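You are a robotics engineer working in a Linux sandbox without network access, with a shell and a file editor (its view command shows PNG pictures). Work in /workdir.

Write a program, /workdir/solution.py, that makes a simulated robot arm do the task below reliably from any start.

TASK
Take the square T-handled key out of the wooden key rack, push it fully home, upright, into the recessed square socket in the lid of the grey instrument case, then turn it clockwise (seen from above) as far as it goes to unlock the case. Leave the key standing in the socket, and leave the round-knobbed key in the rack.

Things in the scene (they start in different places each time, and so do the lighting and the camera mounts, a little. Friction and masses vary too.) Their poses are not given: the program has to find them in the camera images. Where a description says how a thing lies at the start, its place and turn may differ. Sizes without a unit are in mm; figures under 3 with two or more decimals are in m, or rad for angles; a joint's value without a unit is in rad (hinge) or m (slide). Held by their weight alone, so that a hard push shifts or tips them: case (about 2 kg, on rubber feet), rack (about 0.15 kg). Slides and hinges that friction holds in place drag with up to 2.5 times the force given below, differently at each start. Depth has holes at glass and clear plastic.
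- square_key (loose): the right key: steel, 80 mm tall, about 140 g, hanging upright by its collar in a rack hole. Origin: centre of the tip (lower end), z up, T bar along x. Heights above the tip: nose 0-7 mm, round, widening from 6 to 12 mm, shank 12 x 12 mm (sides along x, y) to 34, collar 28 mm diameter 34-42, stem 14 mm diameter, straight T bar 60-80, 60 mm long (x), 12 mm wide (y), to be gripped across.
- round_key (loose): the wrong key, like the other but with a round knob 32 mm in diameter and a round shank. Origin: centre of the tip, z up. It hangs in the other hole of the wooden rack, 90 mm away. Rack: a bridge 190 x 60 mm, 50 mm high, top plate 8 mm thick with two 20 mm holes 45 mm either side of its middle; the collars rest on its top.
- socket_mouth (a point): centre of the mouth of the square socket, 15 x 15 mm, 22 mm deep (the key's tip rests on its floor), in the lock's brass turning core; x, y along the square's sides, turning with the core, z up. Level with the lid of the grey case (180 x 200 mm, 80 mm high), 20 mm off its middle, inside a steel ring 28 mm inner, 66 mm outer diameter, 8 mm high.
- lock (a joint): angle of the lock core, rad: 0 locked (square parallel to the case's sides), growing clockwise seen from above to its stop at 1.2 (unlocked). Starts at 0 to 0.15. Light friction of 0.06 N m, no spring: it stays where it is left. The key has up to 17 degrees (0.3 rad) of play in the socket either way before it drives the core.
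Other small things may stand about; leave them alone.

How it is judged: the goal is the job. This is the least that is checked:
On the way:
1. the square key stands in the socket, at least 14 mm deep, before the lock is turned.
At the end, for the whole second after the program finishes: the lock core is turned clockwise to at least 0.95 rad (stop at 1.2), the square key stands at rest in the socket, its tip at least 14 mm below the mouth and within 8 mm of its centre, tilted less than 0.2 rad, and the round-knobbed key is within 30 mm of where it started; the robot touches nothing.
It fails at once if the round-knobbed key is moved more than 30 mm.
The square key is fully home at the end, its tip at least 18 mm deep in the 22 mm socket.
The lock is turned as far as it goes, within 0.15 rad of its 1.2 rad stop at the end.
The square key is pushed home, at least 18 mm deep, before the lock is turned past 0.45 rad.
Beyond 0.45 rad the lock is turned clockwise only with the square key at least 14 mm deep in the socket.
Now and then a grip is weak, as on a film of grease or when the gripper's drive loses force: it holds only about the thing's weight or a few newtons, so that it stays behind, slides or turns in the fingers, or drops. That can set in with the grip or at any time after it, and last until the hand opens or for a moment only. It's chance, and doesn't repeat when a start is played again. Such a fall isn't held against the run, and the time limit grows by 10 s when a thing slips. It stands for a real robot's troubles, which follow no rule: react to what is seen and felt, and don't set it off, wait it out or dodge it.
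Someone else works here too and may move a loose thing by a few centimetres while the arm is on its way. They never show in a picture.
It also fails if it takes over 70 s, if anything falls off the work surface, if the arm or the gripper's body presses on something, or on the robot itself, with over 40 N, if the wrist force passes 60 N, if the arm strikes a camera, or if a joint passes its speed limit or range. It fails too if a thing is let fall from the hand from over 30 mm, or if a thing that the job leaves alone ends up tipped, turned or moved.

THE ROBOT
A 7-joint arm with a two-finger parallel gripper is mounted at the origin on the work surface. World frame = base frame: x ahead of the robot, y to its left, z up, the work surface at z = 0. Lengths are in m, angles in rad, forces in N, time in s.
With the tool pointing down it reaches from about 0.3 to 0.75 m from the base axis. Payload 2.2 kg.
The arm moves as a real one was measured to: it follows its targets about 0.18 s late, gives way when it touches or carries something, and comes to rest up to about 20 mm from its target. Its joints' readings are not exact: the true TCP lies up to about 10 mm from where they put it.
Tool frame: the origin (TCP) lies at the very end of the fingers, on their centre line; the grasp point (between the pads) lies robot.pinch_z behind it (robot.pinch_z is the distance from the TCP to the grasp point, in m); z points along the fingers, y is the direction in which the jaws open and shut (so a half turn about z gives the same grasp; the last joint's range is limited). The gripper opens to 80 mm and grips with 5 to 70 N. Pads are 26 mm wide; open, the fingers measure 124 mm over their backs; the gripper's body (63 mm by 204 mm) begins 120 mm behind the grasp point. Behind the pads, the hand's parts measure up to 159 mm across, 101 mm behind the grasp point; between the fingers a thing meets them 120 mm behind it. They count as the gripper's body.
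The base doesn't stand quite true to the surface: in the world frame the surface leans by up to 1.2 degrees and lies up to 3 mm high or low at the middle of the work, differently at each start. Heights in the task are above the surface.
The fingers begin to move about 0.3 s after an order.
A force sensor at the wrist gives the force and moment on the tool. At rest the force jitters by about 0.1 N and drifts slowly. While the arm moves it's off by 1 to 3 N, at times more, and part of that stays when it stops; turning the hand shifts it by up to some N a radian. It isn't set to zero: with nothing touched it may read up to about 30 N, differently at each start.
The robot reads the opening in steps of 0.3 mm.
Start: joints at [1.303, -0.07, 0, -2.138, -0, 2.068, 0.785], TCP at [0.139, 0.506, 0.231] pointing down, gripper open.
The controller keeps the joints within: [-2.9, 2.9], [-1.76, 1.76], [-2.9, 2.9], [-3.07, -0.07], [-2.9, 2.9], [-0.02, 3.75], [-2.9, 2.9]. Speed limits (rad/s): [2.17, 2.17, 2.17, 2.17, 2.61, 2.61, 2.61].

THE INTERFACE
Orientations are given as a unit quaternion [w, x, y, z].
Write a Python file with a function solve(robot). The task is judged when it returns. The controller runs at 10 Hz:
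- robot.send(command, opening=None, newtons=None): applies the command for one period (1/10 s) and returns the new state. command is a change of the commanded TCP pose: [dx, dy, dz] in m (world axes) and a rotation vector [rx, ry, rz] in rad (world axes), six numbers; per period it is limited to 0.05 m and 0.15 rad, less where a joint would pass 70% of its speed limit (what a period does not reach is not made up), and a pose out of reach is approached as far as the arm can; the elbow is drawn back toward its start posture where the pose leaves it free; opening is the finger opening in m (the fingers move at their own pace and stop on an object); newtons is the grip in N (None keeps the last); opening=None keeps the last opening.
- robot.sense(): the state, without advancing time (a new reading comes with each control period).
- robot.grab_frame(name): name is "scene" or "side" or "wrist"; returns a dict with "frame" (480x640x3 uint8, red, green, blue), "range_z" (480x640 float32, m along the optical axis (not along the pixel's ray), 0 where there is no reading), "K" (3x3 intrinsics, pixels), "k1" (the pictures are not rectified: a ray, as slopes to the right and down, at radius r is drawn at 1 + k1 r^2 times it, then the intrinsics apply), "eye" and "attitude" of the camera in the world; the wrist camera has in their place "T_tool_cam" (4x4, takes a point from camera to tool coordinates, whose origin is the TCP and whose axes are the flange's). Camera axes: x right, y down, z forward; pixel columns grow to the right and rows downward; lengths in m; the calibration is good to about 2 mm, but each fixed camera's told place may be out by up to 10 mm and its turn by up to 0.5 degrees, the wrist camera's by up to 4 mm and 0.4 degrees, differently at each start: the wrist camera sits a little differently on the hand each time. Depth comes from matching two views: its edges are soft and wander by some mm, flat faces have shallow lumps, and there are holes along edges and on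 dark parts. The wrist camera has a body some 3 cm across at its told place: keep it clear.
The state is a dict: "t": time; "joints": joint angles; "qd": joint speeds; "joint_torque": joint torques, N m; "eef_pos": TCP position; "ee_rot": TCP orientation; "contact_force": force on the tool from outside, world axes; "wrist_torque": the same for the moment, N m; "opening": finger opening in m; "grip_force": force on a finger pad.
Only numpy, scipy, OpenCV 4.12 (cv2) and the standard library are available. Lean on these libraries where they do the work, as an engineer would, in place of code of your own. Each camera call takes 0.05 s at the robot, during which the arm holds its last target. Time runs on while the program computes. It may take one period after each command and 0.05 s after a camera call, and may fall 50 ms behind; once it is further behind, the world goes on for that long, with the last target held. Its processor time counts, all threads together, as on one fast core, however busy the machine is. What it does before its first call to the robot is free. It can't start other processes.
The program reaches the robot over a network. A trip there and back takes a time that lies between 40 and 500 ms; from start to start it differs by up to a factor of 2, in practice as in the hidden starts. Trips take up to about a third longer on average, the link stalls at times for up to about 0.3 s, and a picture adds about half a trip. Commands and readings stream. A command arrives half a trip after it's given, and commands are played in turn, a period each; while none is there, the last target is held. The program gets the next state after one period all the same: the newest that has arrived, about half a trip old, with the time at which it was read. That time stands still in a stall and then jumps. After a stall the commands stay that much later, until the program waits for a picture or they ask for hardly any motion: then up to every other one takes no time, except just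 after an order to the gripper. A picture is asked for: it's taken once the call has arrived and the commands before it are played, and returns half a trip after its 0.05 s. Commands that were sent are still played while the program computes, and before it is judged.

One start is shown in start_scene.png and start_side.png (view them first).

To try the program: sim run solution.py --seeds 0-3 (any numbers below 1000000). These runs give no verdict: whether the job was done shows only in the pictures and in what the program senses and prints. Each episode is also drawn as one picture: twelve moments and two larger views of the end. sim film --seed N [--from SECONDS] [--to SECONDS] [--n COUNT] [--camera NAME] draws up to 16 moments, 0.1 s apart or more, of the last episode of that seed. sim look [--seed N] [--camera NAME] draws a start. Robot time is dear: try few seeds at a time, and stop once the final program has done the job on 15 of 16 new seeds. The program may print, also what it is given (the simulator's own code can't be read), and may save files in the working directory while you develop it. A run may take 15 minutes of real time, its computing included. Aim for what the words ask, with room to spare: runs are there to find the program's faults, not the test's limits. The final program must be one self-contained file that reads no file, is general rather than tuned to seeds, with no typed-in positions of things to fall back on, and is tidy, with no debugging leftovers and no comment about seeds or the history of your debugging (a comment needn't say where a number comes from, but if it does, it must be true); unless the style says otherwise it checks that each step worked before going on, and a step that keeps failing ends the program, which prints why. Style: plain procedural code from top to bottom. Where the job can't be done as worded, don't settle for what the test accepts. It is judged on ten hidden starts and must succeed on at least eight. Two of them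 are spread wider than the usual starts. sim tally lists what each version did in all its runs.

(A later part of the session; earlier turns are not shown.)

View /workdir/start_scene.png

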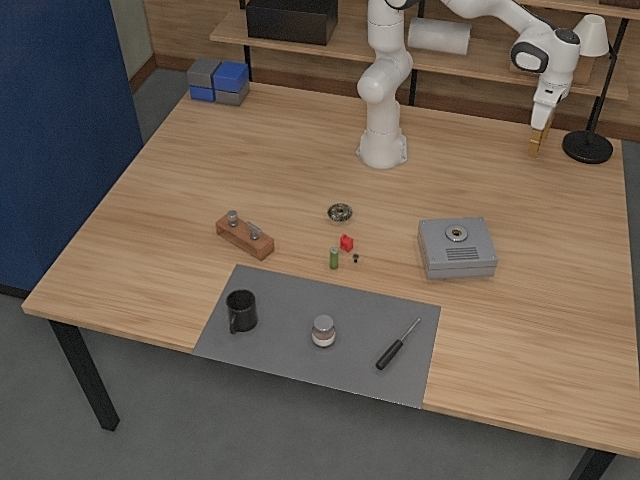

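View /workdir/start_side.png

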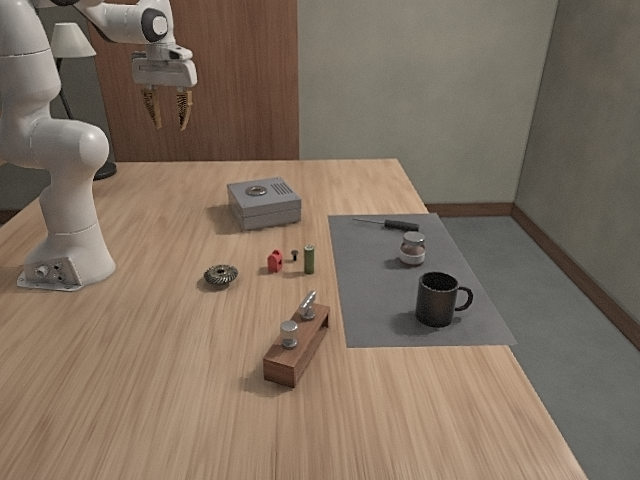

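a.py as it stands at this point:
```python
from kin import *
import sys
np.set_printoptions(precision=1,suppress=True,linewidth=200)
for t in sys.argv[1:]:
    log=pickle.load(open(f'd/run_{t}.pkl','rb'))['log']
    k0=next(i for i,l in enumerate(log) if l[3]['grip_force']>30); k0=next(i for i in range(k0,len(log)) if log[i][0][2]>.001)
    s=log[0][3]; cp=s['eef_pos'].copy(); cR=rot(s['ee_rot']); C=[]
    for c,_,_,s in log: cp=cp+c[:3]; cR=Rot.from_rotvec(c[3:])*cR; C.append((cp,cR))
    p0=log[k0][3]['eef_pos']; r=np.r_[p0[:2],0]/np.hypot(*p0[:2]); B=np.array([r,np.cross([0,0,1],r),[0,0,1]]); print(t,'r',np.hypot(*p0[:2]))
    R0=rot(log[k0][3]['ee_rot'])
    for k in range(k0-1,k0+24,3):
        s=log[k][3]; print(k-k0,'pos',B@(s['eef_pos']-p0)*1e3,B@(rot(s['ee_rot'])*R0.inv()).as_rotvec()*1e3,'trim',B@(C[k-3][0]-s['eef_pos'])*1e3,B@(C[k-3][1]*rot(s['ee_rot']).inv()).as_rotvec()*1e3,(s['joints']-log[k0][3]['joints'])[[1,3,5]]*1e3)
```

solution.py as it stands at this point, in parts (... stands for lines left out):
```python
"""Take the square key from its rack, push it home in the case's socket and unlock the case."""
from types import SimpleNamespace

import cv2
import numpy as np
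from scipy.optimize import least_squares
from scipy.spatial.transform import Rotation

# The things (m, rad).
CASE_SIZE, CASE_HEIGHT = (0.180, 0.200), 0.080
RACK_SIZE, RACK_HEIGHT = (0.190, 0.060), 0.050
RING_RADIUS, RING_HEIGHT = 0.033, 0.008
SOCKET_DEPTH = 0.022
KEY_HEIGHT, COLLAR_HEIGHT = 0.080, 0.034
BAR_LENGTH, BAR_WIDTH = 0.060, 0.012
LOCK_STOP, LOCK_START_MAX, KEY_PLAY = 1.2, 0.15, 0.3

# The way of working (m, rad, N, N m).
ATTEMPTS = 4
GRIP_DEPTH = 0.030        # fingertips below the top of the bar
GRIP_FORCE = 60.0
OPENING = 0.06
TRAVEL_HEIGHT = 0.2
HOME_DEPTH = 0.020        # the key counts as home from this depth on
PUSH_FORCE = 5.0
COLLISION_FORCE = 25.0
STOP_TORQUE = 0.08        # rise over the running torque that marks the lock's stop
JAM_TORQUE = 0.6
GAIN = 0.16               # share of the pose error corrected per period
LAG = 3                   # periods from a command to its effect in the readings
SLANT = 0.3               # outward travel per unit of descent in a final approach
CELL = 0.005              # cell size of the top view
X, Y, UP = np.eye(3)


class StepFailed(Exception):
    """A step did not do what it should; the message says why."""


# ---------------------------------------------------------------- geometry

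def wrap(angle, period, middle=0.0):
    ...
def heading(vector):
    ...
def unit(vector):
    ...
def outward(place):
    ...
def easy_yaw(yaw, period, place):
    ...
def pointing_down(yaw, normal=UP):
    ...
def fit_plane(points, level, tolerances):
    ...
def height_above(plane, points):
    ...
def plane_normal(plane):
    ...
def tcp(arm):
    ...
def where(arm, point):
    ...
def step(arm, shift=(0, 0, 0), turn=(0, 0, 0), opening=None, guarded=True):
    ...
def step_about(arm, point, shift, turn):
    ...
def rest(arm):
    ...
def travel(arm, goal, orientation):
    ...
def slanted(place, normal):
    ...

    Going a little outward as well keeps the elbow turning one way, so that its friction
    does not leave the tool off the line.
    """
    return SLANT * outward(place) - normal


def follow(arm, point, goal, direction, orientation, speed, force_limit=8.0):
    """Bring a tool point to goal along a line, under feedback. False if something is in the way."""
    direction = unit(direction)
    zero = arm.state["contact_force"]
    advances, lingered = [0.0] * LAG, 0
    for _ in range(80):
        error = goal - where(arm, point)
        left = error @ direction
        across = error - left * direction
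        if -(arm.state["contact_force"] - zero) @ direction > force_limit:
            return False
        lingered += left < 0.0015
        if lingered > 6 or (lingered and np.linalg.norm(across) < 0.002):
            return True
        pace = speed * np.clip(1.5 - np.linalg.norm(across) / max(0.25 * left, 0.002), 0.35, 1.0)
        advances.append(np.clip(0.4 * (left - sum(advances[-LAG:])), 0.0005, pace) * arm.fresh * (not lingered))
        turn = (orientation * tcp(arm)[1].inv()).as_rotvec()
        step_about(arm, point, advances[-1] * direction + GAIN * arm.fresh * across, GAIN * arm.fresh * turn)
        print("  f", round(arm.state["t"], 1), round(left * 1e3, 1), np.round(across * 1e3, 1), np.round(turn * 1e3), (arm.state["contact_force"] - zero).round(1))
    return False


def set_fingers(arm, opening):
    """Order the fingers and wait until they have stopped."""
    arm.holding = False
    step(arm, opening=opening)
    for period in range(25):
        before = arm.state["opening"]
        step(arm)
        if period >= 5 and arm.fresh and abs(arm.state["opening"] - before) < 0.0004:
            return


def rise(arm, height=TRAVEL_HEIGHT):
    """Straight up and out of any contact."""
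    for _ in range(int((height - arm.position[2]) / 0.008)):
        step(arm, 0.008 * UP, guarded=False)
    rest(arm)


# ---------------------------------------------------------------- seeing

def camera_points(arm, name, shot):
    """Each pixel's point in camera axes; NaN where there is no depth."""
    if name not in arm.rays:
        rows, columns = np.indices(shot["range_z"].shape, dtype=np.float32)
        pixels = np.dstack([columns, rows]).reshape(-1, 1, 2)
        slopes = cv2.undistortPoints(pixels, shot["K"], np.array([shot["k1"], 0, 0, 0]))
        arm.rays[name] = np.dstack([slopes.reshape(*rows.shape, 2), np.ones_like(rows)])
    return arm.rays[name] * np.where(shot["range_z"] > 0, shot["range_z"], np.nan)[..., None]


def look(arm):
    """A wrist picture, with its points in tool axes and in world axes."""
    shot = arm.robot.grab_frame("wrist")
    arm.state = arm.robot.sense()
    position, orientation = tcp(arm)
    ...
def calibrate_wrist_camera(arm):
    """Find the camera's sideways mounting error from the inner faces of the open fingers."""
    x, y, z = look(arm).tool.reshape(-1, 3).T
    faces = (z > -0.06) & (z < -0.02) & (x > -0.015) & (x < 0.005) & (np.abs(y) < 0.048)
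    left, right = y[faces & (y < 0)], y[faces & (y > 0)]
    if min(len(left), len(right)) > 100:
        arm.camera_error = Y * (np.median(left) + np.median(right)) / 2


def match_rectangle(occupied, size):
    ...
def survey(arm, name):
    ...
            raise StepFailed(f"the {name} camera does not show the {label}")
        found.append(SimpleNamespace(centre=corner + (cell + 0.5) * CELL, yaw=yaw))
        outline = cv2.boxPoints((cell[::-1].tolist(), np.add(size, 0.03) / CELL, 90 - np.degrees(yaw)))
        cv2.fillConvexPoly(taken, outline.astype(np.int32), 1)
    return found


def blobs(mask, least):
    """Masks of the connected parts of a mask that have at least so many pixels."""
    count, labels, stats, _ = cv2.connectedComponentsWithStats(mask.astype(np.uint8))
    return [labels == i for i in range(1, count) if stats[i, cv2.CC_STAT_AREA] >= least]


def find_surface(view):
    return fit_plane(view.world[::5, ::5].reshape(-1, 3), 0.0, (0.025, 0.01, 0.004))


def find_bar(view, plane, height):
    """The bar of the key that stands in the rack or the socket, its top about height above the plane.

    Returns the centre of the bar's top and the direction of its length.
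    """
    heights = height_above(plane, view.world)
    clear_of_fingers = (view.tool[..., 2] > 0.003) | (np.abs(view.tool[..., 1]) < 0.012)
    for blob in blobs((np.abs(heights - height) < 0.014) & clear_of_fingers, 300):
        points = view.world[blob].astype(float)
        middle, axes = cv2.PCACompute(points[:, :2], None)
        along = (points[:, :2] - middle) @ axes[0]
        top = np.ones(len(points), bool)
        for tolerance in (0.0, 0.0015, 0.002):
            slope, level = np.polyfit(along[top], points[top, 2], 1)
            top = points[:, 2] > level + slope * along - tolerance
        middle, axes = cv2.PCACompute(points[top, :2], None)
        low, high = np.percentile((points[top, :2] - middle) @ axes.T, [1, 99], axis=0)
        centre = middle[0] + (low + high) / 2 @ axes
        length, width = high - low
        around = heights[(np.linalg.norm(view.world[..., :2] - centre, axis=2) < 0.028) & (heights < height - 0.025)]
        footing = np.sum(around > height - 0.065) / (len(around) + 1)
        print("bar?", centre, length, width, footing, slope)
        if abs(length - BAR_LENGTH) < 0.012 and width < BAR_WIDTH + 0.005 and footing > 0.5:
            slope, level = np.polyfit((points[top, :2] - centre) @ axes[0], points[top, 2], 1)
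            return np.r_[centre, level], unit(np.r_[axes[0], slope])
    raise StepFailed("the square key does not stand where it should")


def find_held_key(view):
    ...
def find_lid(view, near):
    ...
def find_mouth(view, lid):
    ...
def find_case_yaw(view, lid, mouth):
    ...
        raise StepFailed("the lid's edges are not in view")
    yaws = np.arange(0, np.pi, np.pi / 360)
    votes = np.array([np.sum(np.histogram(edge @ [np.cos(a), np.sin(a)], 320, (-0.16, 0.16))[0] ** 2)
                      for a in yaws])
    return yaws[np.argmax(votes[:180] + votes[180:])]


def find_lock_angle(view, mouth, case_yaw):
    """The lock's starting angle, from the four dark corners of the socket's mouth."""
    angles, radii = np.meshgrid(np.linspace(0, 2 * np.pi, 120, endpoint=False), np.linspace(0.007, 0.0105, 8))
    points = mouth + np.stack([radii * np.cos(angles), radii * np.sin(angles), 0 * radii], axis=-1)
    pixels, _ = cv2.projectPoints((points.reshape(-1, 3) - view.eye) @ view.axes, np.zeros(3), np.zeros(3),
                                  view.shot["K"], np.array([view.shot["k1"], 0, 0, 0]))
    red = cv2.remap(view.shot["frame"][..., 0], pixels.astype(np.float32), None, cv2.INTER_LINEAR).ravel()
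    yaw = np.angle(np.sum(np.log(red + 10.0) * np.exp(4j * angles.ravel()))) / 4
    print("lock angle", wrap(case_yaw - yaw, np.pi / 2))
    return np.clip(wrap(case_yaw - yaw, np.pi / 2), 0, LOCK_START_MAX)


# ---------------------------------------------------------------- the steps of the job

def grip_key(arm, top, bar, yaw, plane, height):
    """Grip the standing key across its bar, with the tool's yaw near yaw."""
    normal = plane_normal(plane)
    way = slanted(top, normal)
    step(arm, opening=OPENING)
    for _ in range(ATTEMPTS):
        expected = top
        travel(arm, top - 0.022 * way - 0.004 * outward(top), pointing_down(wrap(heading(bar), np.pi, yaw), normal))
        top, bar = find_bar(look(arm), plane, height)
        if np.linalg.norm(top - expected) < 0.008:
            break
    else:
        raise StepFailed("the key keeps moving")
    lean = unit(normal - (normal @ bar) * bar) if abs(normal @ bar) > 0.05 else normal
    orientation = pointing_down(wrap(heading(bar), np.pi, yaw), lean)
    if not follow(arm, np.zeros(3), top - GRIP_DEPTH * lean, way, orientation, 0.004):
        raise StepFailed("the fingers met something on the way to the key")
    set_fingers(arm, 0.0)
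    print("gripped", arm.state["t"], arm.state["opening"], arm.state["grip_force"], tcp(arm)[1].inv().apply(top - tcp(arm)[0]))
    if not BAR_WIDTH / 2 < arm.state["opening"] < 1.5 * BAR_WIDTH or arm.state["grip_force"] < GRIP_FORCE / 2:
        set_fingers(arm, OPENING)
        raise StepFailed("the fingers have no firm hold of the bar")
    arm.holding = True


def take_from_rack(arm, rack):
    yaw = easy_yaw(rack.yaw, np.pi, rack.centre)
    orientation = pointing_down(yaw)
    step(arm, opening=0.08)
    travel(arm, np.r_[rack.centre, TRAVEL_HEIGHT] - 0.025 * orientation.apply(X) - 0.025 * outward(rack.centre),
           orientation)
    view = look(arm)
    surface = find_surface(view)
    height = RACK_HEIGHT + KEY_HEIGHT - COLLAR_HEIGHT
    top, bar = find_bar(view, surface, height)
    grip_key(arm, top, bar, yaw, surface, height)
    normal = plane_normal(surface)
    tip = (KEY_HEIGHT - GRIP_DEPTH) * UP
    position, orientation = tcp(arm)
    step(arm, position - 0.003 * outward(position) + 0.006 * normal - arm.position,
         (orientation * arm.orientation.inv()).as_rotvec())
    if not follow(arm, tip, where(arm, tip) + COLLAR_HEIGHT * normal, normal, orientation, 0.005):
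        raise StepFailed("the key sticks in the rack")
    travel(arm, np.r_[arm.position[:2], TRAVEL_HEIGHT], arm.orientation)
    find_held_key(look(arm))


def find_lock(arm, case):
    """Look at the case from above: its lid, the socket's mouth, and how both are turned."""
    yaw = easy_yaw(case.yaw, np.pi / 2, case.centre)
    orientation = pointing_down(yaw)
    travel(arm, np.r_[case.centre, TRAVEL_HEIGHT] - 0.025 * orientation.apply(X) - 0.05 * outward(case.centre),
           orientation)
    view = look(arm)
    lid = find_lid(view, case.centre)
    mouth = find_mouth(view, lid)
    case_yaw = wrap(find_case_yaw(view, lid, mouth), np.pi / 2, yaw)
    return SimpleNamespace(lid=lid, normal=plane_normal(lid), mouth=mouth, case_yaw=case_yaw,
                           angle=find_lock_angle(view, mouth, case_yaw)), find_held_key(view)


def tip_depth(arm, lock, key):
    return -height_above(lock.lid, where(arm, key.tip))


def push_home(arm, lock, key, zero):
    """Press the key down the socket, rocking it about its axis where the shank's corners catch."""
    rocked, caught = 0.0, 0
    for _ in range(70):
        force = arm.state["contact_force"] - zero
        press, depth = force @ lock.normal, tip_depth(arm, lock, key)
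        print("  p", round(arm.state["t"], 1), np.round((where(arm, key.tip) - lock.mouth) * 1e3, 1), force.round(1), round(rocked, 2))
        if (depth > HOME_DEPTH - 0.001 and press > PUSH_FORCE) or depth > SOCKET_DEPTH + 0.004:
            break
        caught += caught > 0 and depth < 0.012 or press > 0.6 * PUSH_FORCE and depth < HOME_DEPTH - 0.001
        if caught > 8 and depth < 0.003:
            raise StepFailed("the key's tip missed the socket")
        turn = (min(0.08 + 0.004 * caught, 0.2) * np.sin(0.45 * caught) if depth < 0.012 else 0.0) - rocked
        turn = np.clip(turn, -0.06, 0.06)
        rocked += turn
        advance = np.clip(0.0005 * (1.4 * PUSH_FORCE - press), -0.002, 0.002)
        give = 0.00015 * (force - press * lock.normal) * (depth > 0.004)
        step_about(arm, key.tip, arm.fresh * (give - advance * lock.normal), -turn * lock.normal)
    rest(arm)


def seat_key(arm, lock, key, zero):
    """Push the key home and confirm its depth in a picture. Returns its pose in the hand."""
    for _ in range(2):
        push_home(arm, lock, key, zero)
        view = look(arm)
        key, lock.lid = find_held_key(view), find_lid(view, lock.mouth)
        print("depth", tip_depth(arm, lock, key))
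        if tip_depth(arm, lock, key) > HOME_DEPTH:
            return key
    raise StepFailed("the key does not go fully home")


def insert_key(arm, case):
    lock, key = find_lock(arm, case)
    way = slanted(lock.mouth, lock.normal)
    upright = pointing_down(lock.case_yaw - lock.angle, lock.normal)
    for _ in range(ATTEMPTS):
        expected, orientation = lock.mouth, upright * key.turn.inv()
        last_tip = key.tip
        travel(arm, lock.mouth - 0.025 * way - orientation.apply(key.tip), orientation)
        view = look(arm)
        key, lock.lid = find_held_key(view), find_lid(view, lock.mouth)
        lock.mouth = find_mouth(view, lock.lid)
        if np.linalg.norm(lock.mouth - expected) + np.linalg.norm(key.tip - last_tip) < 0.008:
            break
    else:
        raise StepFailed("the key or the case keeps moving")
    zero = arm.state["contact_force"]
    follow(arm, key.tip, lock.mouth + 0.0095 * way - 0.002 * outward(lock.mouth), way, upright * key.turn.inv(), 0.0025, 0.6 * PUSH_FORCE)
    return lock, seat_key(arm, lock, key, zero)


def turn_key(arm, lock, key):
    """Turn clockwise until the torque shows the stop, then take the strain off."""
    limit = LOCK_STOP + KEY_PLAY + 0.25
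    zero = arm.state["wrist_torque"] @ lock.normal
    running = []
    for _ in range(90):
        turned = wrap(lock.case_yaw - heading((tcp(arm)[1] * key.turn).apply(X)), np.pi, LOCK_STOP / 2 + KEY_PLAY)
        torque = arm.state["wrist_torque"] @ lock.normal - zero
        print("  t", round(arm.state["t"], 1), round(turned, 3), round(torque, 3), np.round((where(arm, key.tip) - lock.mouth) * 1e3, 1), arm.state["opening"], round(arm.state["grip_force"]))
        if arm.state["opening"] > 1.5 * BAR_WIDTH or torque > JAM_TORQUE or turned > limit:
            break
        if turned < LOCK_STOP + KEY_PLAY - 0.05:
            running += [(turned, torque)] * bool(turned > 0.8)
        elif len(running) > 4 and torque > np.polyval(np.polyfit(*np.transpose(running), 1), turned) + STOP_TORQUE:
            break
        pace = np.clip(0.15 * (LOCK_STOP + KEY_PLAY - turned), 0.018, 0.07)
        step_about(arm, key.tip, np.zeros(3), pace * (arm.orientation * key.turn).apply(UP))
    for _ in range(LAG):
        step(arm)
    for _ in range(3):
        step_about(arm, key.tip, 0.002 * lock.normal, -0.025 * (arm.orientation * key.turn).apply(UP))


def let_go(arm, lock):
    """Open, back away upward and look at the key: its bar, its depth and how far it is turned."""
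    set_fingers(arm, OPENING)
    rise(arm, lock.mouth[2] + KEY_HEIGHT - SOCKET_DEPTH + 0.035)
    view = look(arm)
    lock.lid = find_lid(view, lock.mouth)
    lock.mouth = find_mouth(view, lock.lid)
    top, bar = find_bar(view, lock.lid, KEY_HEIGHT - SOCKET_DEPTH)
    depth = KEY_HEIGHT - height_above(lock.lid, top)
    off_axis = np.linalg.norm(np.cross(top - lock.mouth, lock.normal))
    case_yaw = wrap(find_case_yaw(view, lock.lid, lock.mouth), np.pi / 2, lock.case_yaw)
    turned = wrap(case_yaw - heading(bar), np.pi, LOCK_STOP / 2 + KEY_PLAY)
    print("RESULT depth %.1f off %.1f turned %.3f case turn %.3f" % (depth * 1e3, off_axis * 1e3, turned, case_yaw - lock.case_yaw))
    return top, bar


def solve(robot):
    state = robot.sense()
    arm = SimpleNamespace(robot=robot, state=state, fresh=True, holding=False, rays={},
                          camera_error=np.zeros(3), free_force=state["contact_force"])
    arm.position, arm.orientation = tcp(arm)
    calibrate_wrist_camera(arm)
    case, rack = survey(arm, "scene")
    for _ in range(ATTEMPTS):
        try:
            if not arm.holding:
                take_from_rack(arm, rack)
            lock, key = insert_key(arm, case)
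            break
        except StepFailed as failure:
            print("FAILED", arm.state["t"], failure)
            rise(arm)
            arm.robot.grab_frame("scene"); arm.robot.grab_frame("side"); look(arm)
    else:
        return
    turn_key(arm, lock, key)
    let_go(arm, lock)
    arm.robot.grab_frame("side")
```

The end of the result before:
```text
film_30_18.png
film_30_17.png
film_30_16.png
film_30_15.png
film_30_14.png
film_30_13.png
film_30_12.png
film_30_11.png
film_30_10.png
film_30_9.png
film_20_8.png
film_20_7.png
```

```bash
cd /workdir; cp solution.py v2.py; cat > ed.py <<'E'
import re
s=open('v2.py').read()
def rep(a,b):
    global s
    assert s.count(a)==1,(a,s.count(a)); s=s.replace(a,b)
s=s[:s.index("# ---------------------------------------------------------------- the steps of the job")]
s=re.sub(r'\n +print\(.*','',s)
rep('''"""Take the square key from its rack, push it home in the case's socket and unlock the case."""
''','''"""Take the square key from its rack, push it home in the case's socket and unlock the case.

A fixed camera gives the rough places of rack and case. The wrist camera then measures the key,
the socket and the key's pose between the fingers, so that errors of its mounting and of the
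joints' readings largely cancel. The wrist's force and torque tell when the key is home and when
the lock is at its stop, and a last picture confirms the result.
"""
''')
a=s.index("# The way of working"); b=s.index("X, Y, UP")
s=s[:a]+'''# The way of working (m, rad, N, N m).
ATTEMPTS = 4
GRIP_DEPTH = 0.030        # fingertips below the top of the bar
GRIP_FORCE = 60.0
OPENING = 0.06
TRAVEL_HEIGHT = 0.2
HOME_DEPTH = 0.020        # the key counts as home from this depth on
MAX_TILT = 0.12           # of the key left standing in the socket
PUSH_FORCE = 5.0
COLLISION_FORCE = 25.0
STOP_TORQUE = 0.08        # rise over the running torque that marks the lock's stop
JAM_TORQUE = 1.0
FULL_TURN = LOCK_STOP + KEY_PLAY    # least turn of the key with the lock at its stop
GAIN = 0.16               # share of the pose error corrected per period
LAG = 3                   # periods from a command to its effect in the readings
SLANT = 0.3               # outward travel per unit of descent in a final approach
CELL = 0.005              # cell size of the fixed cameras' top view
'''+s[b:]
a=s.index("def follow("); b=s.index("def rise(")
s=s[:a]+'''def follow(arm, point, goal, direction, orientation, speed, force_limit=8.0):
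    """Bring a tool point to goal along a line, under feedback, at up to speed per period.

    Returns False if something is in the way.
    """
    direction = unit(direction)
    zero = arm.state["contact_force"]
    advances, periods_at_end = [0.0] * LAG, 0
    for _ in range(80):
        error = goal - where(arm, point)
        left = error @ direction
        across = error - left * direction
        if (zero - arm.state["contact_force"]) @ direction > force_limit:
            return False
        advance = 0.0
        if left < 0.0015:
            periods_at_end += 1
            if periods_at_end > 6 or np.linalg.norm(across) < 0.002:
                return True
        elif arm.fresh:
            pace = speed * np.clip(1.5 - np.linalg.norm(across) / max(0.25 * left, 0.002), 0.35, 1.0)
            advance = np.clip(0.4 * (left - sum(advances[-LAG:])), 0.0005, pace)
        advances.append(advance)
        gain = GAIN if arm.fresh else 0.0
        turn = (orientation * tcp(arm)[1].inv()).as_rotvec()
        step_about(arm, point, advance * direction + gain * across, gain * turn)
    return False


def open_fingers(arm):
    arm.holding = False
    for _ in range(30):
        step(arm, opening=OPENING, guarded=False)
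        if arm.state["opening"] > OPENING - 0.01:
            return
    raise StepFailed("the fingers do not open")


def close_fingers(arm):
    step(arm, opening=0.0)
    for _ in range(30):
        before = arm.state["opening"]
        step(arm)
        if arm.fresh and before < OPENING / 2 and before - arm.state["opening"] < 0.0004:
            return


def grip_is_firm(arm):
    return BAR_WIDTH / 2 < arm.state["opening"] < 1.5 * BAR_WIDTH and arm.state["grip_force"] > 0.8 * GRIP_FORCE


'''+s[b:]
rep('''    if min(len(left), len(right)) > 100:
        arm.camera_error = Y * (np.median(left) + np.median(right)) / 2
''','''    if min(len(left), len(right)) < 100:
        raise StepFailed("the wrist camera does not show the fingers")
    arm.camera_error = Y * (np.median(left) + np.median(right)) / 2
''')
rep('''def blobs(mask, least):''','''def find_case_and_rack(arm):
    try:
        return survey(arm, "scene")
    except StepFailed:
        return survey(arm, "side")


def blobs(mask, least):''')
rep('''    Returns the centre of the bar's top and the direction of its length.
''','''    It is told from the round knob by its outline, and from other things by the flat footing
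    beneath it. Returns the centre of the bar's top and the yaw of its length.
''')
rep('''            slope, level = np.polyfit((points[top, :2] - centre) @ axes[0], points[top, 2], 1)
            return np.r_[centre, level], unit(np.r_[axes[0], slope])
    raise StepFailed("the square key does not stand where it should")''','''            return np.r_[centre, np.median(points[top, 2])], heading(axes[0])
    raise StepFailed("the square key is not seen standing where it should be")''')
rep('''def find_surface(view):
''','''def find_surface(view):
    """Plane of the work surface."""
''')
s+='''# ---------------------------------------------------------------- the steps of the job

def grip_key(arm, top, yaw, plane, height):
    """Grip a standing key across its bar, looking again from just above it in case it was moved."""
    normal = plane_normal(plane)
    way = slanted(top, normal)
    step(arm, opening=OPENING)
    for _ in range(ATTEMPTS):
        expected = top
        travel(arm, top - 0.022 * way - 0.004 * outward(top), pointing_down(yaw, normal))
        top, bar_yaw = find_bar(look(arm), plane, height)
        yaw = wrap(bar_yaw, np.pi, yaw)
        if np.linalg.norm(top - expected) < 0.008:
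            break
    else:
        raise StepFailed("the key keeps moving")
    if not follow(arm, np.zeros(3), top - GRIP_DEPTH * normal, way, pointing_down(yaw, normal), 0.004):
        raise StepFailed("the fingers met something on the way to the key")
    close_fingers(arm)
    if not grip_is_firm(arm):
        open_fingers(arm)
        raise StepFailed("the fingers got no firm hold of the bar")
    arm.holding = True


def lift_key(arm, normal):
    """Draw the gripped key out of the rack; set it back if it sticks or the grip gives way."""
    tip = (KEY_HEIGHT - GRIP_DEPTH) * UP
    start = where(arm, tip)
    position, orientation = tcp(arm)
    # Take back the lead that the command has from the way down, or the key would drag the rack.
    step(arm, position - 0.003 * outward(position) + 0.006 * normal - arm.position,
         (orientation * arm.orientation.inv()).as_rotvec())
    if not (follow(arm, tip, start + 0.022 * normal, normal, orientation, 0.004) and grip_is_firm(arm)):
        follow(arm, tip, start, -normal, orientation, 0.004, PUSH_FORCE)
        open_fingers(arm)
        raise StepFailed("the key did not come up firmly held")
    travel(arm, np.r_[arm.position[:2], TRAVEL_HEIGHT], arm.orientation)
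    find_held_key(look(arm))


def take_from_rack(arm, rack):
    yaw = easy_yaw(rack.yaw, np.pi, rack.centre)
    orientation = pointing_down(yaw)
    step(arm, opening=0.08)
    travel(arm, np.r_[rack.centre, TRAVEL_HEIGHT] - 0.025 * (orientation.apply(X) + outward(rack.centre)),
           orientation)
    view = look(arm)
    surface = find_surface(view)
    height = RACK_HEIGHT + KEY_HEIGHT - COLLAR_HEIGHT
    top, bar_yaw = find_bar(view, surface, height)
    grip_key(arm, top, wrap(bar_yaw, np.pi, yaw), surface, height)
    lift_key(arm, plane_normal(surface))


def carry_to_case(arm, case):
    """Look at the case past the held key. Returns the lock's pose and the key's pose in the hand."""
    yaw = easy_yaw(case.yaw, np.pi / 2, case.centre)
    orientation = pointing_down(yaw)
    travel(arm, np.r_[case.centre, TRAVEL_HEIGHT] - 0.025 * orientation.apply(X) - 0.05 * outward(case.centre),
           orientation)
    view = look(arm)
    lid = find_lid(view, case.centre)
    mouth = find_mouth(view, lid)
    case_yaw = wrap(find_case_yaw(view, lid, mouth), np.pi / 2, yaw)
    lock = SimpleNamespace(lid=lid, normal=plane_normal(lid), mouth=mouth, case_yaw=case_yaw,
                           angle=find_lock_angle(view, mouth, case_yaw))
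    return lock, find_held_key(view)


def tip_depth(arm, lock, key):
    return -height_above(lock.lid, where(arm, key.tip))


def press_key(arm, lock, key, zero):
    """Press the key down the socket, yielding sideways and rocking it where its corners catch."""
    blocked = 0
    for _ in range(60):
        force = arm.state["contact_force"] - zero
        press, depth = force @ lock.normal, tip_depth(arm, lock, key)
        deep = depth > HOME_DEPTH - 0.001
        if (deep and press > PUSH_FORCE) or depth > SOCKET_DEPTH + 0.004:
            break
        rock = 0.0
        if press > 0.5 * PUSH_FORCE and not deep:
            rock = min(0.04 + 0.001 * blocked, 0.07) * np.cos(0.45 * blocked)
            blocked += 1
        if blocked > 8 and depth < 0.003:
            raise StepFailed("the key's tip missed the socket")
        shift = -np.clip(0.0005 * (1.4 * PUSH_FORCE - press), -0.002, 0.002) * lock.normal
        if depth > 0.004:
            shift += 0.00015 * (force - press * lock.normal)
        step_about(arm, key.tip, shift * arm.fresh, rock * lock.normal)
    rest(arm)


def push_home(arm, lock, key, zero):
    """Push the key home and confirm its depth in a picture. Returns its pose in the hand."""
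    for _ in range(2):
        press_key(arm, lock, key, zero)
        view = look(arm)
        key, lock.lid = find_held_key(view), find_lid(view, lock.mouth)
        if tip_depth(arm, lock, key) > HOME_DEPTH:
            return key
    raise StepFailed("the key does not go fully home")


def insert_key(arm, lock, key):
    """Look again from just above the socket, then put the key in. Returns its pose in the hand."""
    way = slanted(lock.mouth, lock.normal)
    upright = pointing_down(lock.case_yaw - lock.angle, lock.normal)
    for _ in range(ATTEMPTS):
        last_mouth, last_tip = lock.mouth, key.tip
        orientation = upright * key.turn.inv()
        travel(arm, lock.mouth - 0.025 * way - orientation.apply(key.tip), orientation)
        view = look(arm)
        key, lock.lid = find_held_key(view), find_lid(view, lock.mouth)
        lock.mouth = find_mouth(view, lock.lid)
        case_turn = wrap(find_case_yaw(view, lock.lid, lock.mouth) - lock.case_yaw, np.pi / 2)
        lock.case_yaw += case_turn
        upright = pointing_down(lock.case_yaw - lock.angle, lock.normal)
        if np.linalg.norm(lock.mouth - last_mouth) + np.linalg.norm(key.tip - last_tip) < 0.008:
            break
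        # Back off inward, so that the arm comes to the new place going outward again.
        travel(arm, lock.mouth - 0.04 * way - 0.02 * outward(lock.mouth) - orientation.apply(key.tip), orientation)
    else:
        raise StepFailed("the key or the case keeps moving")
    zero = arm.state["contact_force"]
    # The line crosses the socket's axis at the depth where the shank's corners enter the mouth.
    crossing = lock.mouth - NOSE_LENGTH * lock.normal
    follow(arm, key.tip, crossing + 0.0025 * way, way, upright * key.turn.inv(), 0.0025, 0.7 * PUSH_FORCE)
    return push_home(arm, lock, key, zero)


def key_turn(lock, yaw):
    """How far a bar at this yaw is turned clockwise from the locked position."""
    return wrap(lock.case_yaw - yaw, np.pi, FULL_TURN / 2)


def turn_key(arm, lock, key):
    """Turn clockwise until the torque shows the stop, then take the strain off.

    The torque reading drifts as the hand turns, so the stop is a rise above its trend.
    """
    zero = arm.state["wrist_torque"] @ lock.normal
    running = []
    for _ in range(90):
        turned = key_turn(lock, heading((tcp(arm)[1] * key.turn).apply(X)))
        torque = arm.state["wrist_torque"] @ lock.normal - zero
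        if arm.state["opening"] > 1.5 * BAR_WIDTH or torque > JAM_TORQUE or turned > FULL_TURN + 0.21:
            break
        if FULL_TURN / 2 < turned < FULL_TURN and arm.fresh:
            running.append((turned, torque))
        elif turned >= FULL_TURN and len(running) > 8:
            trend = np.polyfit(*np.transpose(running), 1)
            if torque > np.polyval(trend, turned) + STOP_TORQUE:
                break
        pace = np.clip(0.15 * (FULL_TURN - turned), 0.018, 0.07) * arm.fresh
        step_about(arm, key.tip, np.zeros(3), pace * (arm.orientation * key.turn).apply(UP))
    for _ in range(LAG):
        step(arm)
    for _ in range(3):
        step_about(arm, key.tip, 0.002 * lock.normal, -0.025 * (arm.orientation * key.turn).apply(UP))


def let_go(arm, lock):
    """Open, back away upward and measure the key that stands in the socket."""
    open_fingers(arm)
    rise(arm, lock.mouth[2] + KEY_HEIGHT - SOCKET_DEPTH + 0.04)
    view = look(arm)
    lock.lid = find_lid(view, lock.mouth)
    lock.mouth = find_mouth(view, lock.lid)
    lock.case_yaw = wrap(find_case_yaw(view, lock.lid, lock.mouth), np.pi / 2, lock.case_yaw)
    top, yaw = find_bar(view, lock.lid, KEY_HEIGHT - SOCKET_DEPTH)
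    return SimpleNamespace(top=top, turned=key_turn(lock, yaw), depth=KEY_HEIGHT - height_above(lock.lid, top),
                           tilt=np.linalg.norm(np.cross(unit(top - lock.mouth), lock.normal)))


def grip_again(arm, lock, standing):
    """Grip the key that stands in the socket, set it upright and push it home."""
    zero = arm.state["contact_force"]
    grip_key(arm, standing.top, lock.case_yaw - standing.turned, lock.lid, KEY_HEIGHT - SOCKET_DEPTH)
    key = find_held_key(look(arm))
    lean = np.cross(lock.normal, (tcp(arm)[1] * key.turn).apply(UP))
    for _ in range(5):
        step_about(arm, key.tip, np.zeros(3), lean / 5)
    return push_home(arm, lock, key, zero)


def put_key_in_socket(arm):
    """Fetch the key and push it home. Returns the lock's pose and the key's pose in the hand."""
    for attempt in range(ATTEMPTS):
        try:
            if attempt:
                rise(arm)
            case, rack = find_case_and_rack(arm)
            if not arm.holding:
                take_from_rack(arm, rack)
            lock, key = carry_to_case(arm, case)
            return lock, insert_key(arm, lock, key)
        except StepFailed as failure:
            print(f"{arm.state['t']:.1f} s: {failure}")
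    rise(arm)
    raise StepFailed(f"the key is not in the socket after {ATTEMPTS} attempts")


def unlock(arm, lock, key):
    """Turn the key to the stop and let go; grip and turn again until the picture confirms it."""
    standing = None
    for _ in range(ATTEMPTS):
        try:
            if standing:
                key = grip_again(arm, lock, standing)
            turn_key(arm, lock, key)
        except StepFailed as failure:
            print(f"{arm.state['t']:.1f} s: {failure}")
        standing = let_go(arm, lock)
        print(f"{arm.state['t']:.1f} s: the key stands {standing.depth * 1000:.1f} mm deep, "
              f"tilted {standing.tilt:.2f} rad, turned {standing.turned:.2f} rad")
        if standing.depth > HOME_DEPTH and standing.tilt < MAX_TILT and standing.turned > FULL_TURN + 0.05:
            return
    raise StepFailed(f"the lock is not at its stop with the key home after {ATTEMPTS} attempts")


def solve(robot):
    state = robot.sense()
    arm = SimpleNamespace(robot=robot, state=state, fresh=True, holding=False, rays={},
                          camera_error=np.zeros(3), free_force=state["contact_force"])
    arm.position, arm.orientation = tcp(arm)
    try:
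        calibrate_wrist_camera(arm)
        lock, key = put_key_in_socket(arm)
        unlock(arm, lock, key)
        print("Done: the case is unlocked.")
    except StepFailed as failure:
        print(f"Stopped: {failure}.")
'''
rep("KEY_HEIGHT, COLLAR_HEIGHT = 0.080, 0.034","KEY_HEIGHT, COLLAR_HEIGHT, NOSE_LENGTH = 0.080, 0.034, 0.007")
rep('''    upright = pointing_down(lock.case_yaw - lock.angle, lock.normal)
    for _ in range(ATTEMPTS):
        last_mouth, last_tip = lock.mouth, key.tip
        orientation = upright * key.turn.inv()
''','''    for _ in range(ATTEMPTS):
        last_mouth, last_tip = lock.mouth, key.tip
        orientation = entry_orientation(lock, key)
''')
rep('''        case_turn = wrap(find_case_yaw(view, lock.lid, lock.mouth) - lock.case_yaw, np.pi / 2)
        lock.case_yaw += case_turn
        upright = pointing_down(lock.case_yaw - lock.angle, lock.normal)
''','')
rep("way, upright * key.turn.inv(), 0.0025","way, entry_orientation(lock, key), 0.0025")
rep('''        key, lock.lid = find_held_key(view), find_lid(view, lock.mouth)
        lock.mouth = find_mouth(view, lock.lid)
''','''        key = find_held_key(view)
        update_lock(view, lock)
''')
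rep('''    lock.lid = find_lid(view, lock.mouth)
    lock.mouth = find_mouth(view, lock.lid)
    lock.case_yaw = wrap(find_case_yaw(view, lock.lid, lock.mouth), np.pi / 2, lock.case_yaw)
    top, yaw''','''    update_lock(view, lock)
    top, yaw''')
rep('''def find_lock_angle(''','''def update_lock(view, lock):
    """Measure the lid, the socket's mouth and the case's yaw afresh, near where they were."""
    lock.lid = find_lid(view, lock.mouth)
    lock.normal = plane_normal(lock.lid)
    lock.mouth = find_mouth(view, lock.lid)
    lock.case_yaw = wrap(find_case_yaw(view, lock.lid, lock.mouth), np.pi / 2, lock.case_yaw)


def find_lock_angle(''')
rep('''    lid = find_lid(view, case.centre)
    mouth = find_mouth(view, lid)
    case_yaw = wrap(find_case_yaw(view, lid, mouth), np.pi / 2, yaw)
    lock = SimpleNamespace(lid=lid, normal=plane_normal(lid), mouth=mouth, case_yaw=case_yaw,
                           angle=find_lock_angle(view, mouth, case_yaw))
''','''    lock = SimpleNamespace(mouth=case.centre, case_yaw=yaw)
    update_lock(view, lock)
    lock.angle = find_lock_angle(view, lock.mouth, lock.case_yaw)
''')
rep('''def tip_depth(''','''def entry_orientation(lock, key):
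    """Tool orientation that holds the key upright, its shank square to the socket."""
    return pointing_down(lock.case_yaw - lock.angle, lock.normal) * key.turn.inv()


def tip_depth(''')
open('solution.py','w').write(s)
E
python3 ed.py
cat > inj.py <<'E'

# fault injection on my own readings, development only
_n=dict(firm=0,ins=0,turn=0)
_firm=grip_is_firm
def grip_is_firm(arm):
    _n['firm']+=1
    return _firm(arm) and _n['firm']!=2
_follow=follow
def follow(arm,point,goal,d,o,speed,force_limit=8.0):
    if speed==0.0025:
        _n['ins']+=1
        if _n['ins']==1: goal=goal+np.array([0,0.008,0])
        if _n['ins']==2: goal=goal+np.array([0,0.003,0])
    return _follow(arm,point,goal,d,o,speed,force_limit)
_turn=turn_key
def turn_key(arm,lock,key):
    global FULL_TURN
    _n['turn']+=1; f=FULL_TURN
    if _n['turn']==1: FULL_TURN=0.7
    _turn(arm,lock,key); FULL_TURN=f
E
cat solution.py inj.py rec.py > dev.py; sim run dev.py --seeds 19-20
```

```text
seed 19: ran (61.79 s, 2.77 s of it while the program computed)
  peaks (forces smoothed over 0.04 s; joint_speed as a share of its limit): {'wrist_N': 12.74, 'joint_speed': 0.46}
  printed:
    tag 22419
    13.1 s: the key did not come up firmly held
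    32.4 s: the key's tip missed the socket
    47.9 s: the key stands 22.4 mm deep, tilted 0.02 rad, turned 0.93 rad
    60.3 s: the key stands 22.5 mm deep, tilted 0.03 rad, turned 1.67 rad
    Done: the case is unlocked.
seed 20: ran (59.61 s, 1.81 s of it while the program computed)
  peaks (forces smoothed over 0.04 s; joint_speed as a share of its limit): {'wrist_N': 13.79, 'joint_speed': 0.53}; upsets: ['case was moved 26 mm at 26.0 s']
  printed:
    tag 58461
    12.5 s: the key did not come up firmly held
    31.5 s: the key's tip missed the socket
    45.9 s: the key stands 22.5 mm deep, tilted 0.03 rad, turned 0.91 rad
    58.1 s: the key stands 22.6 mm deep, tilted 0.03 rad, turned 1.71 rad
    Done: the case is unlocked.
seed 19 drawn, picture: /workdir/pics/film_32_19.png
seed 20 drawn, picture: /workdir/pics/film_32_20.png
2 run
```

View /workdir/pics/film_32_20.png

```bash
cd /workdir; sed -n 1,215p solution.py; awk 'length>120' solution.py; python3 -m pyflakes solution.py 2>&1 | head -3; sim tally | tail -3
```

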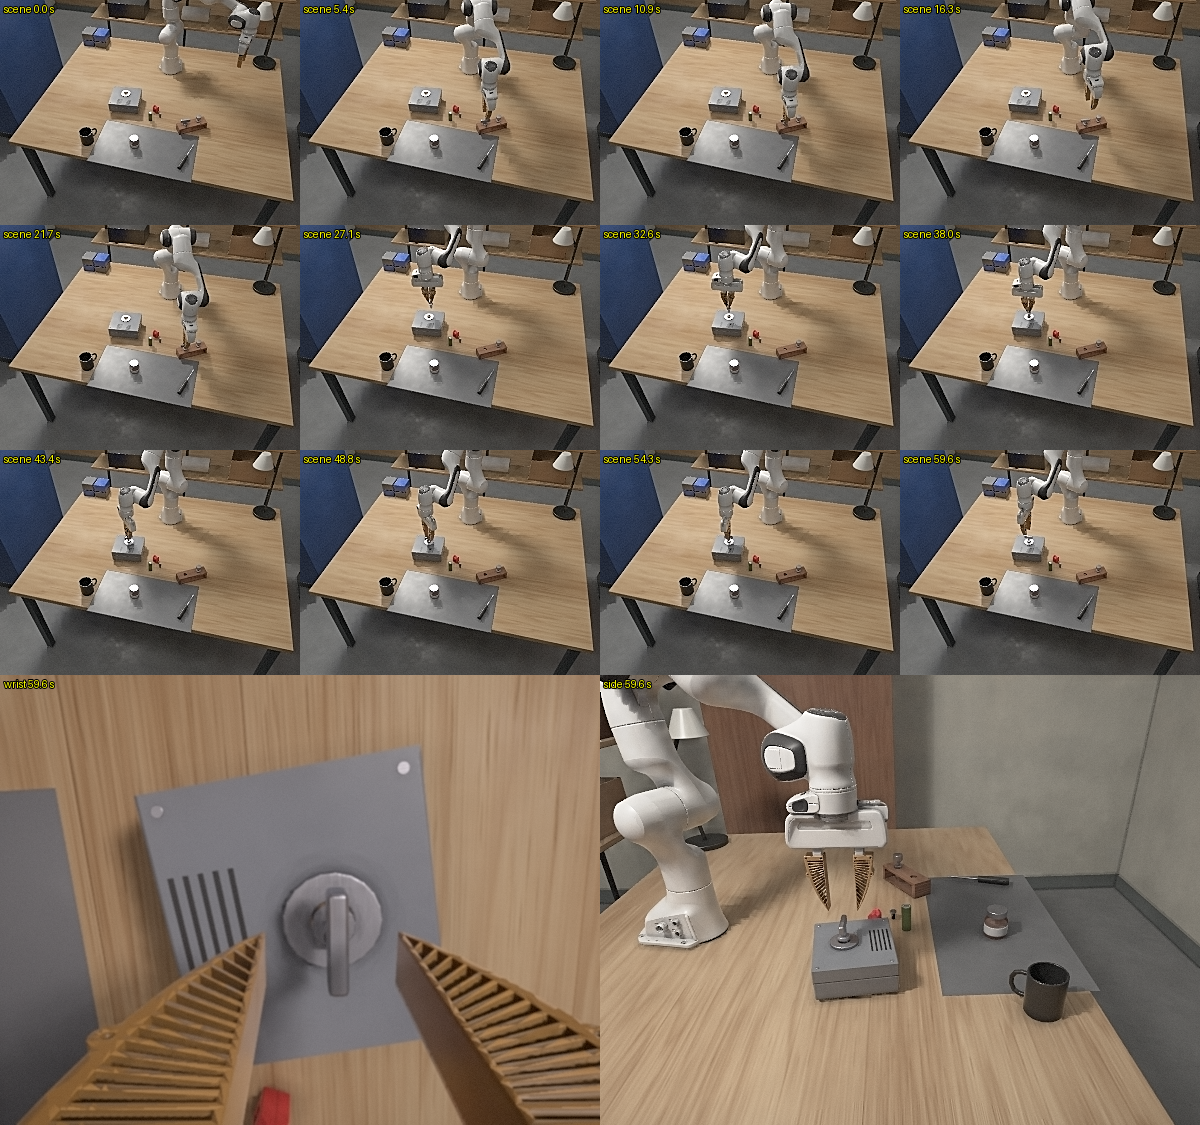

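```text
"""Take the square key from its rack, push it home in the case's socket and unlock the case.

A fixed camera gives the rough places of rack and case. The wrist camera then measures the key,
the socket and the key's pose between the fingers, so that errors of its mounting and of the
joints' readings largely cancel. The wrist's force and torque tell when the key is home and when
the lock is at its stop, and a last picture confirms the result.
"""
from types import SimpleNamespace

import cv2
import numpy as np
from scipy.optimize import least_squares
from scipy.spatial.transform import Rotation

# The things (m, rad).
CASE_SIZE, CASE_HEIGHT = (0.180, 0.200), 0.080
RACK_SIZE, RACK_HEIGHT = (0.190, 0.060), 0.050
RING_RADIUS, RING_HEIGHT = 0.033, 0.008
SOCKET_DEPTH = 0.022
KEY_HEIGHT, COLLAR_HEIGHT, NOSE_LENGTH = 0.080, 0.034, 0.007
BAR_LENGTH, BAR_WIDTH = 0.060, 0.012
LOCK_STOP, LOCK_START_MAX, KEY_PLAY = 1.2, 0.15, 0.3

# The way of working (m, rad, N, N m).
ATTEMPTS = 4
GRIP_DEPTH = 0.030        # fingertips below the top of the bar
GRIP_FORCE = 60.0
OPENING = 0.06
TRAVEL_HEIGHT = 0.2
HOME_DEPTH = 0.020        # the key counts as home from this depth on
MAX_TILT = 0.12           # of the key left standing in the socket
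PUSH_FORCE = 5.0
COLLISION_FORCE = 25.0
STOP_TORQUE = 0.08        # rise over the running torque that marks the lock's stop
JAM_TORQUE = 1.0
FULL_TURN = LOCK_STOP + KEY_PLAY    # least turn of the key with the lock at its stop
GAIN = 0.16               # share of the pose error corrected per period
LAG = 3                   # periods from a command to its effect in the readings
SLANT = 0.3               # outward travel per unit of descent in a final approach
CELL = 0.005              # cell size of the fixed cameras' top view
X, Y, UP = np.eye(3)


class StepFailed(Exception):
    """A step did not do what it should; the message says why."""


# ---------------------------------------------------------------- geometry

def wrap(angle, period, middle=0.0):
    """The angle, shifted by whole periods to lie nearest to middle."""
    return middle + (angle - middle + period / 2) % period - period / 2


def heading(vector):
    return np.arctan2(vector[1], vector[0])


def unit(vector):
    return vector / np.linalg.norm(vector)


def outward(place):
    """Level direction from the robot's base to a place."""
    return unit(np.r_[place[:2], 0.0])


def easy_yaw(yaw, period, place):
    """Of the equivalent tool yaws, the one that leaves the last joint most room."""
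    return wrap(yaw, period, heading(place) + np.pi / 4)


def pointing_down(yaw, normal=UP):
    """Orientation with the z axis against normal and the x axis at yaw."""
    return Rotation.from_rotvec(np.cross(UP, normal)) * Rotation.from_euler("xz", [np.pi, yaw])


def fit_plane(points, level, tolerances):
    """Coefficients of z = a x + b y + c through the points that lie near z = level."""
    design = np.c_[points[:, :2], np.ones(len(points))]
    plane = np.array([0.0, 0.0, level])
    for tolerance in tolerances:
        near = np.abs(points[:, 2] - design @ plane) < tolerance
        if near.sum() < 100:
            raise StepFailed("no flat face where one was expected")
        plane = np.linalg.lstsq(design[near], points[near, 2], rcond=None)[0]
    return plane


def height_above(plane, points):
    return points[..., 2] - points[..., 0] * plane[0] - points[..., 1] * plane[1] - plane[2]


def plane_normal(plane):
    return unit(np.array([-plane[0], -plane[1], 1.0]))


# ---------------------------------------------------------------- moving

def tcp(arm):
    """Measured position and orientation of the tool."""
    return arm.state["eef_pos"], Rotation.from_quat(arm.state["ee_rot"], scalar_first=True)


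def where(arm, point):
    """Measured place of a point given in tool axes."""
    position, orientation = tcp(arm)
    return position + orientation.apply(point)


def step(arm, shift=(0, 0, 0), turn=(0, 0, 0), opening=None, guarded=True):
    """One control period. Keeps the commanded pose and watches for collisions and a lost key."""
    last_time = arm.state["t"]
    arm.state = arm.robot.send(np.r_[shift, turn], opening=opening, newtons=GRIP_FORCE)
    arm.fresh = arm.state["t"] > last_time
    arm.position = arm.position + shift
    arm.orientation = Rotation.from_rotvec(turn) * arm.orientation
    if arm.holding and arm.state["opening"] < BAR_WIDTH / 3:
        arm.holding = False
        raise StepFailed("the key slipped out of the fingers")
    if guarded and np.linalg.norm(arm.state["contact_force"] - arm.free_force) > COLLISION_FORCE:
        raise StepFailed("the hand ran into something")


def step_about(arm, point, shift, turn):
    """One period that shifts a point given in tool axes and turns the tool about it."""
    lever = arm.orientation.apply(point)
    step(arm, shift + lever - Rotation.from_rotvec(turn).apply(lever), turn)


def rest(arm):
    """Wait until the arm has caught up with its commands and the tool stands still."""
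    for period in range(15):
        position, orientation = tcp(arm)
        step(arm)
        moved = np.linalg.norm(tcp(arm)[0] - position) + 0.2 * (tcp(arm)[1] * orientation.inv()).magnitude()
        if period >= LAG and arm.fresh and moved < 0.0008:
            return


def travel(arm, goal, orientation):
    """Smooth move through free space, swinging around the base, then rest."""
    start, first = arm.position, arm.orientation
    ends = np.array([[np.hypot(*p[:2]), heading(p), p[2]] for p in (start, goal)])
    spin = (easy_yaw(heading(orientation.apply(X)), 2 * np.pi, goal)
            - easy_yaw(heading(first.apply(X)), 2 * np.pi, start))
    lean = (orientation * (Rotation.from_rotvec(spin * UP) * first).inv()).as_rotvec()
    distance = np.linalg.norm(goal - start)
    seconds = max(distance / 0.28, 2.6 * np.sqrt(distance), np.hypot(spin, np.linalg.norm(lean)) / 0.85,
                  abs(spin - ends[1, 1] + ends[0, 1]) / 0.95, 0.2)
    for u in np.linspace(0, 1, int(np.ceil(seconds * 10)) + 1)[1:]:
        share = u * u * (3 - 2 * u)
        radius, azimuth, z = ends[0] + share * (ends[1] - ends[0])
        position = np.array([radius * np.cos(azimuth), radius * np.sin(azimuth), z])
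        attitude = Rotation.from_rotvec(share * lean) * Rotation.from_rotvec(share * spin * UP) * first
        step(arm, position - arm.position, (attitude * arm.orientation.inv()).as_rotvec())
    rest(arm)


def slanted(place, normal):
    """Way down to a place, per unit of height lost.

    Going a little outward as well keeps the elbow turning one way, so that its friction
    does not leave the tool off the line.
    """
    return SLANT * outward(place) - normal


def follow(arm, point, goal, direction, orientation, speed, force_limit=8.0):
    """Bring a tool point to goal along a line, under feedback, at up to speed per period.

    Returns False if something is in the way.
    """
    direction = unit(direction)
    zero = arm.state["contact_force"]
    advances, periods_at_end = [0.0] * LAG, 0
    for _ in range(80):
        error = goal - where(arm, point)
        left = error @ direction
        across = error - left * direction
        if (zero - arm.state["contact_force"]) @ direction > force_limit:
            return False
        advance = 0.0
        if left < 0.0015:
            periods_at_end += 1
            if periods_at_end > 6 or np.linalg.norm(across) < 0.002:
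                return True
        elif arm.fresh:
            pace = speed * np.clip(1.5 - np.linalg.norm(across) / max(0.25 * left, 0.002), 0.35, 1.0)
            advance = np.clip(0.4 * (left - sum(advances[-LAG:])), 0.0005, pace)
        advances.append(advance)
        gain = GAIN if arm.fresh else 0.0
        turn = (orientation * tcp(arm)[1].inv()).as_rotvec()
        step_about(arm, point, advance * direction + gain * across, gain * turn)
    return False


def open_fingers(arm):
    arm.holding = False
    for _ in range(30):
        step(arm, opening=OPENING, guarded=False)
        if arm.state["opening"] > OPENING - 0.01:
            return
    raise StepFailed("the fingers do not open")


def close_fingers(arm):
    step(arm, opening=0.0)
    for _ in range(30):
        before = arm.state["opening"]
        step(arm)
        if arm.fresh and before < OPENING / 2 and before - arm.state["opening"] < 0.0004:
            return


version 6, dev.py: 10 runs, on seeds 9-18; peak wrist force 15 N, highest fall 0 mm, largest shift of a thing to be left alone 1 mm
version 7, dev.py: 2 runs, on seeds 19-20; peak wrist force 14 N, highest fall 0 mm, largest shift of a thing to be left alone 2 mm
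The program as it stands hasn't run.
```

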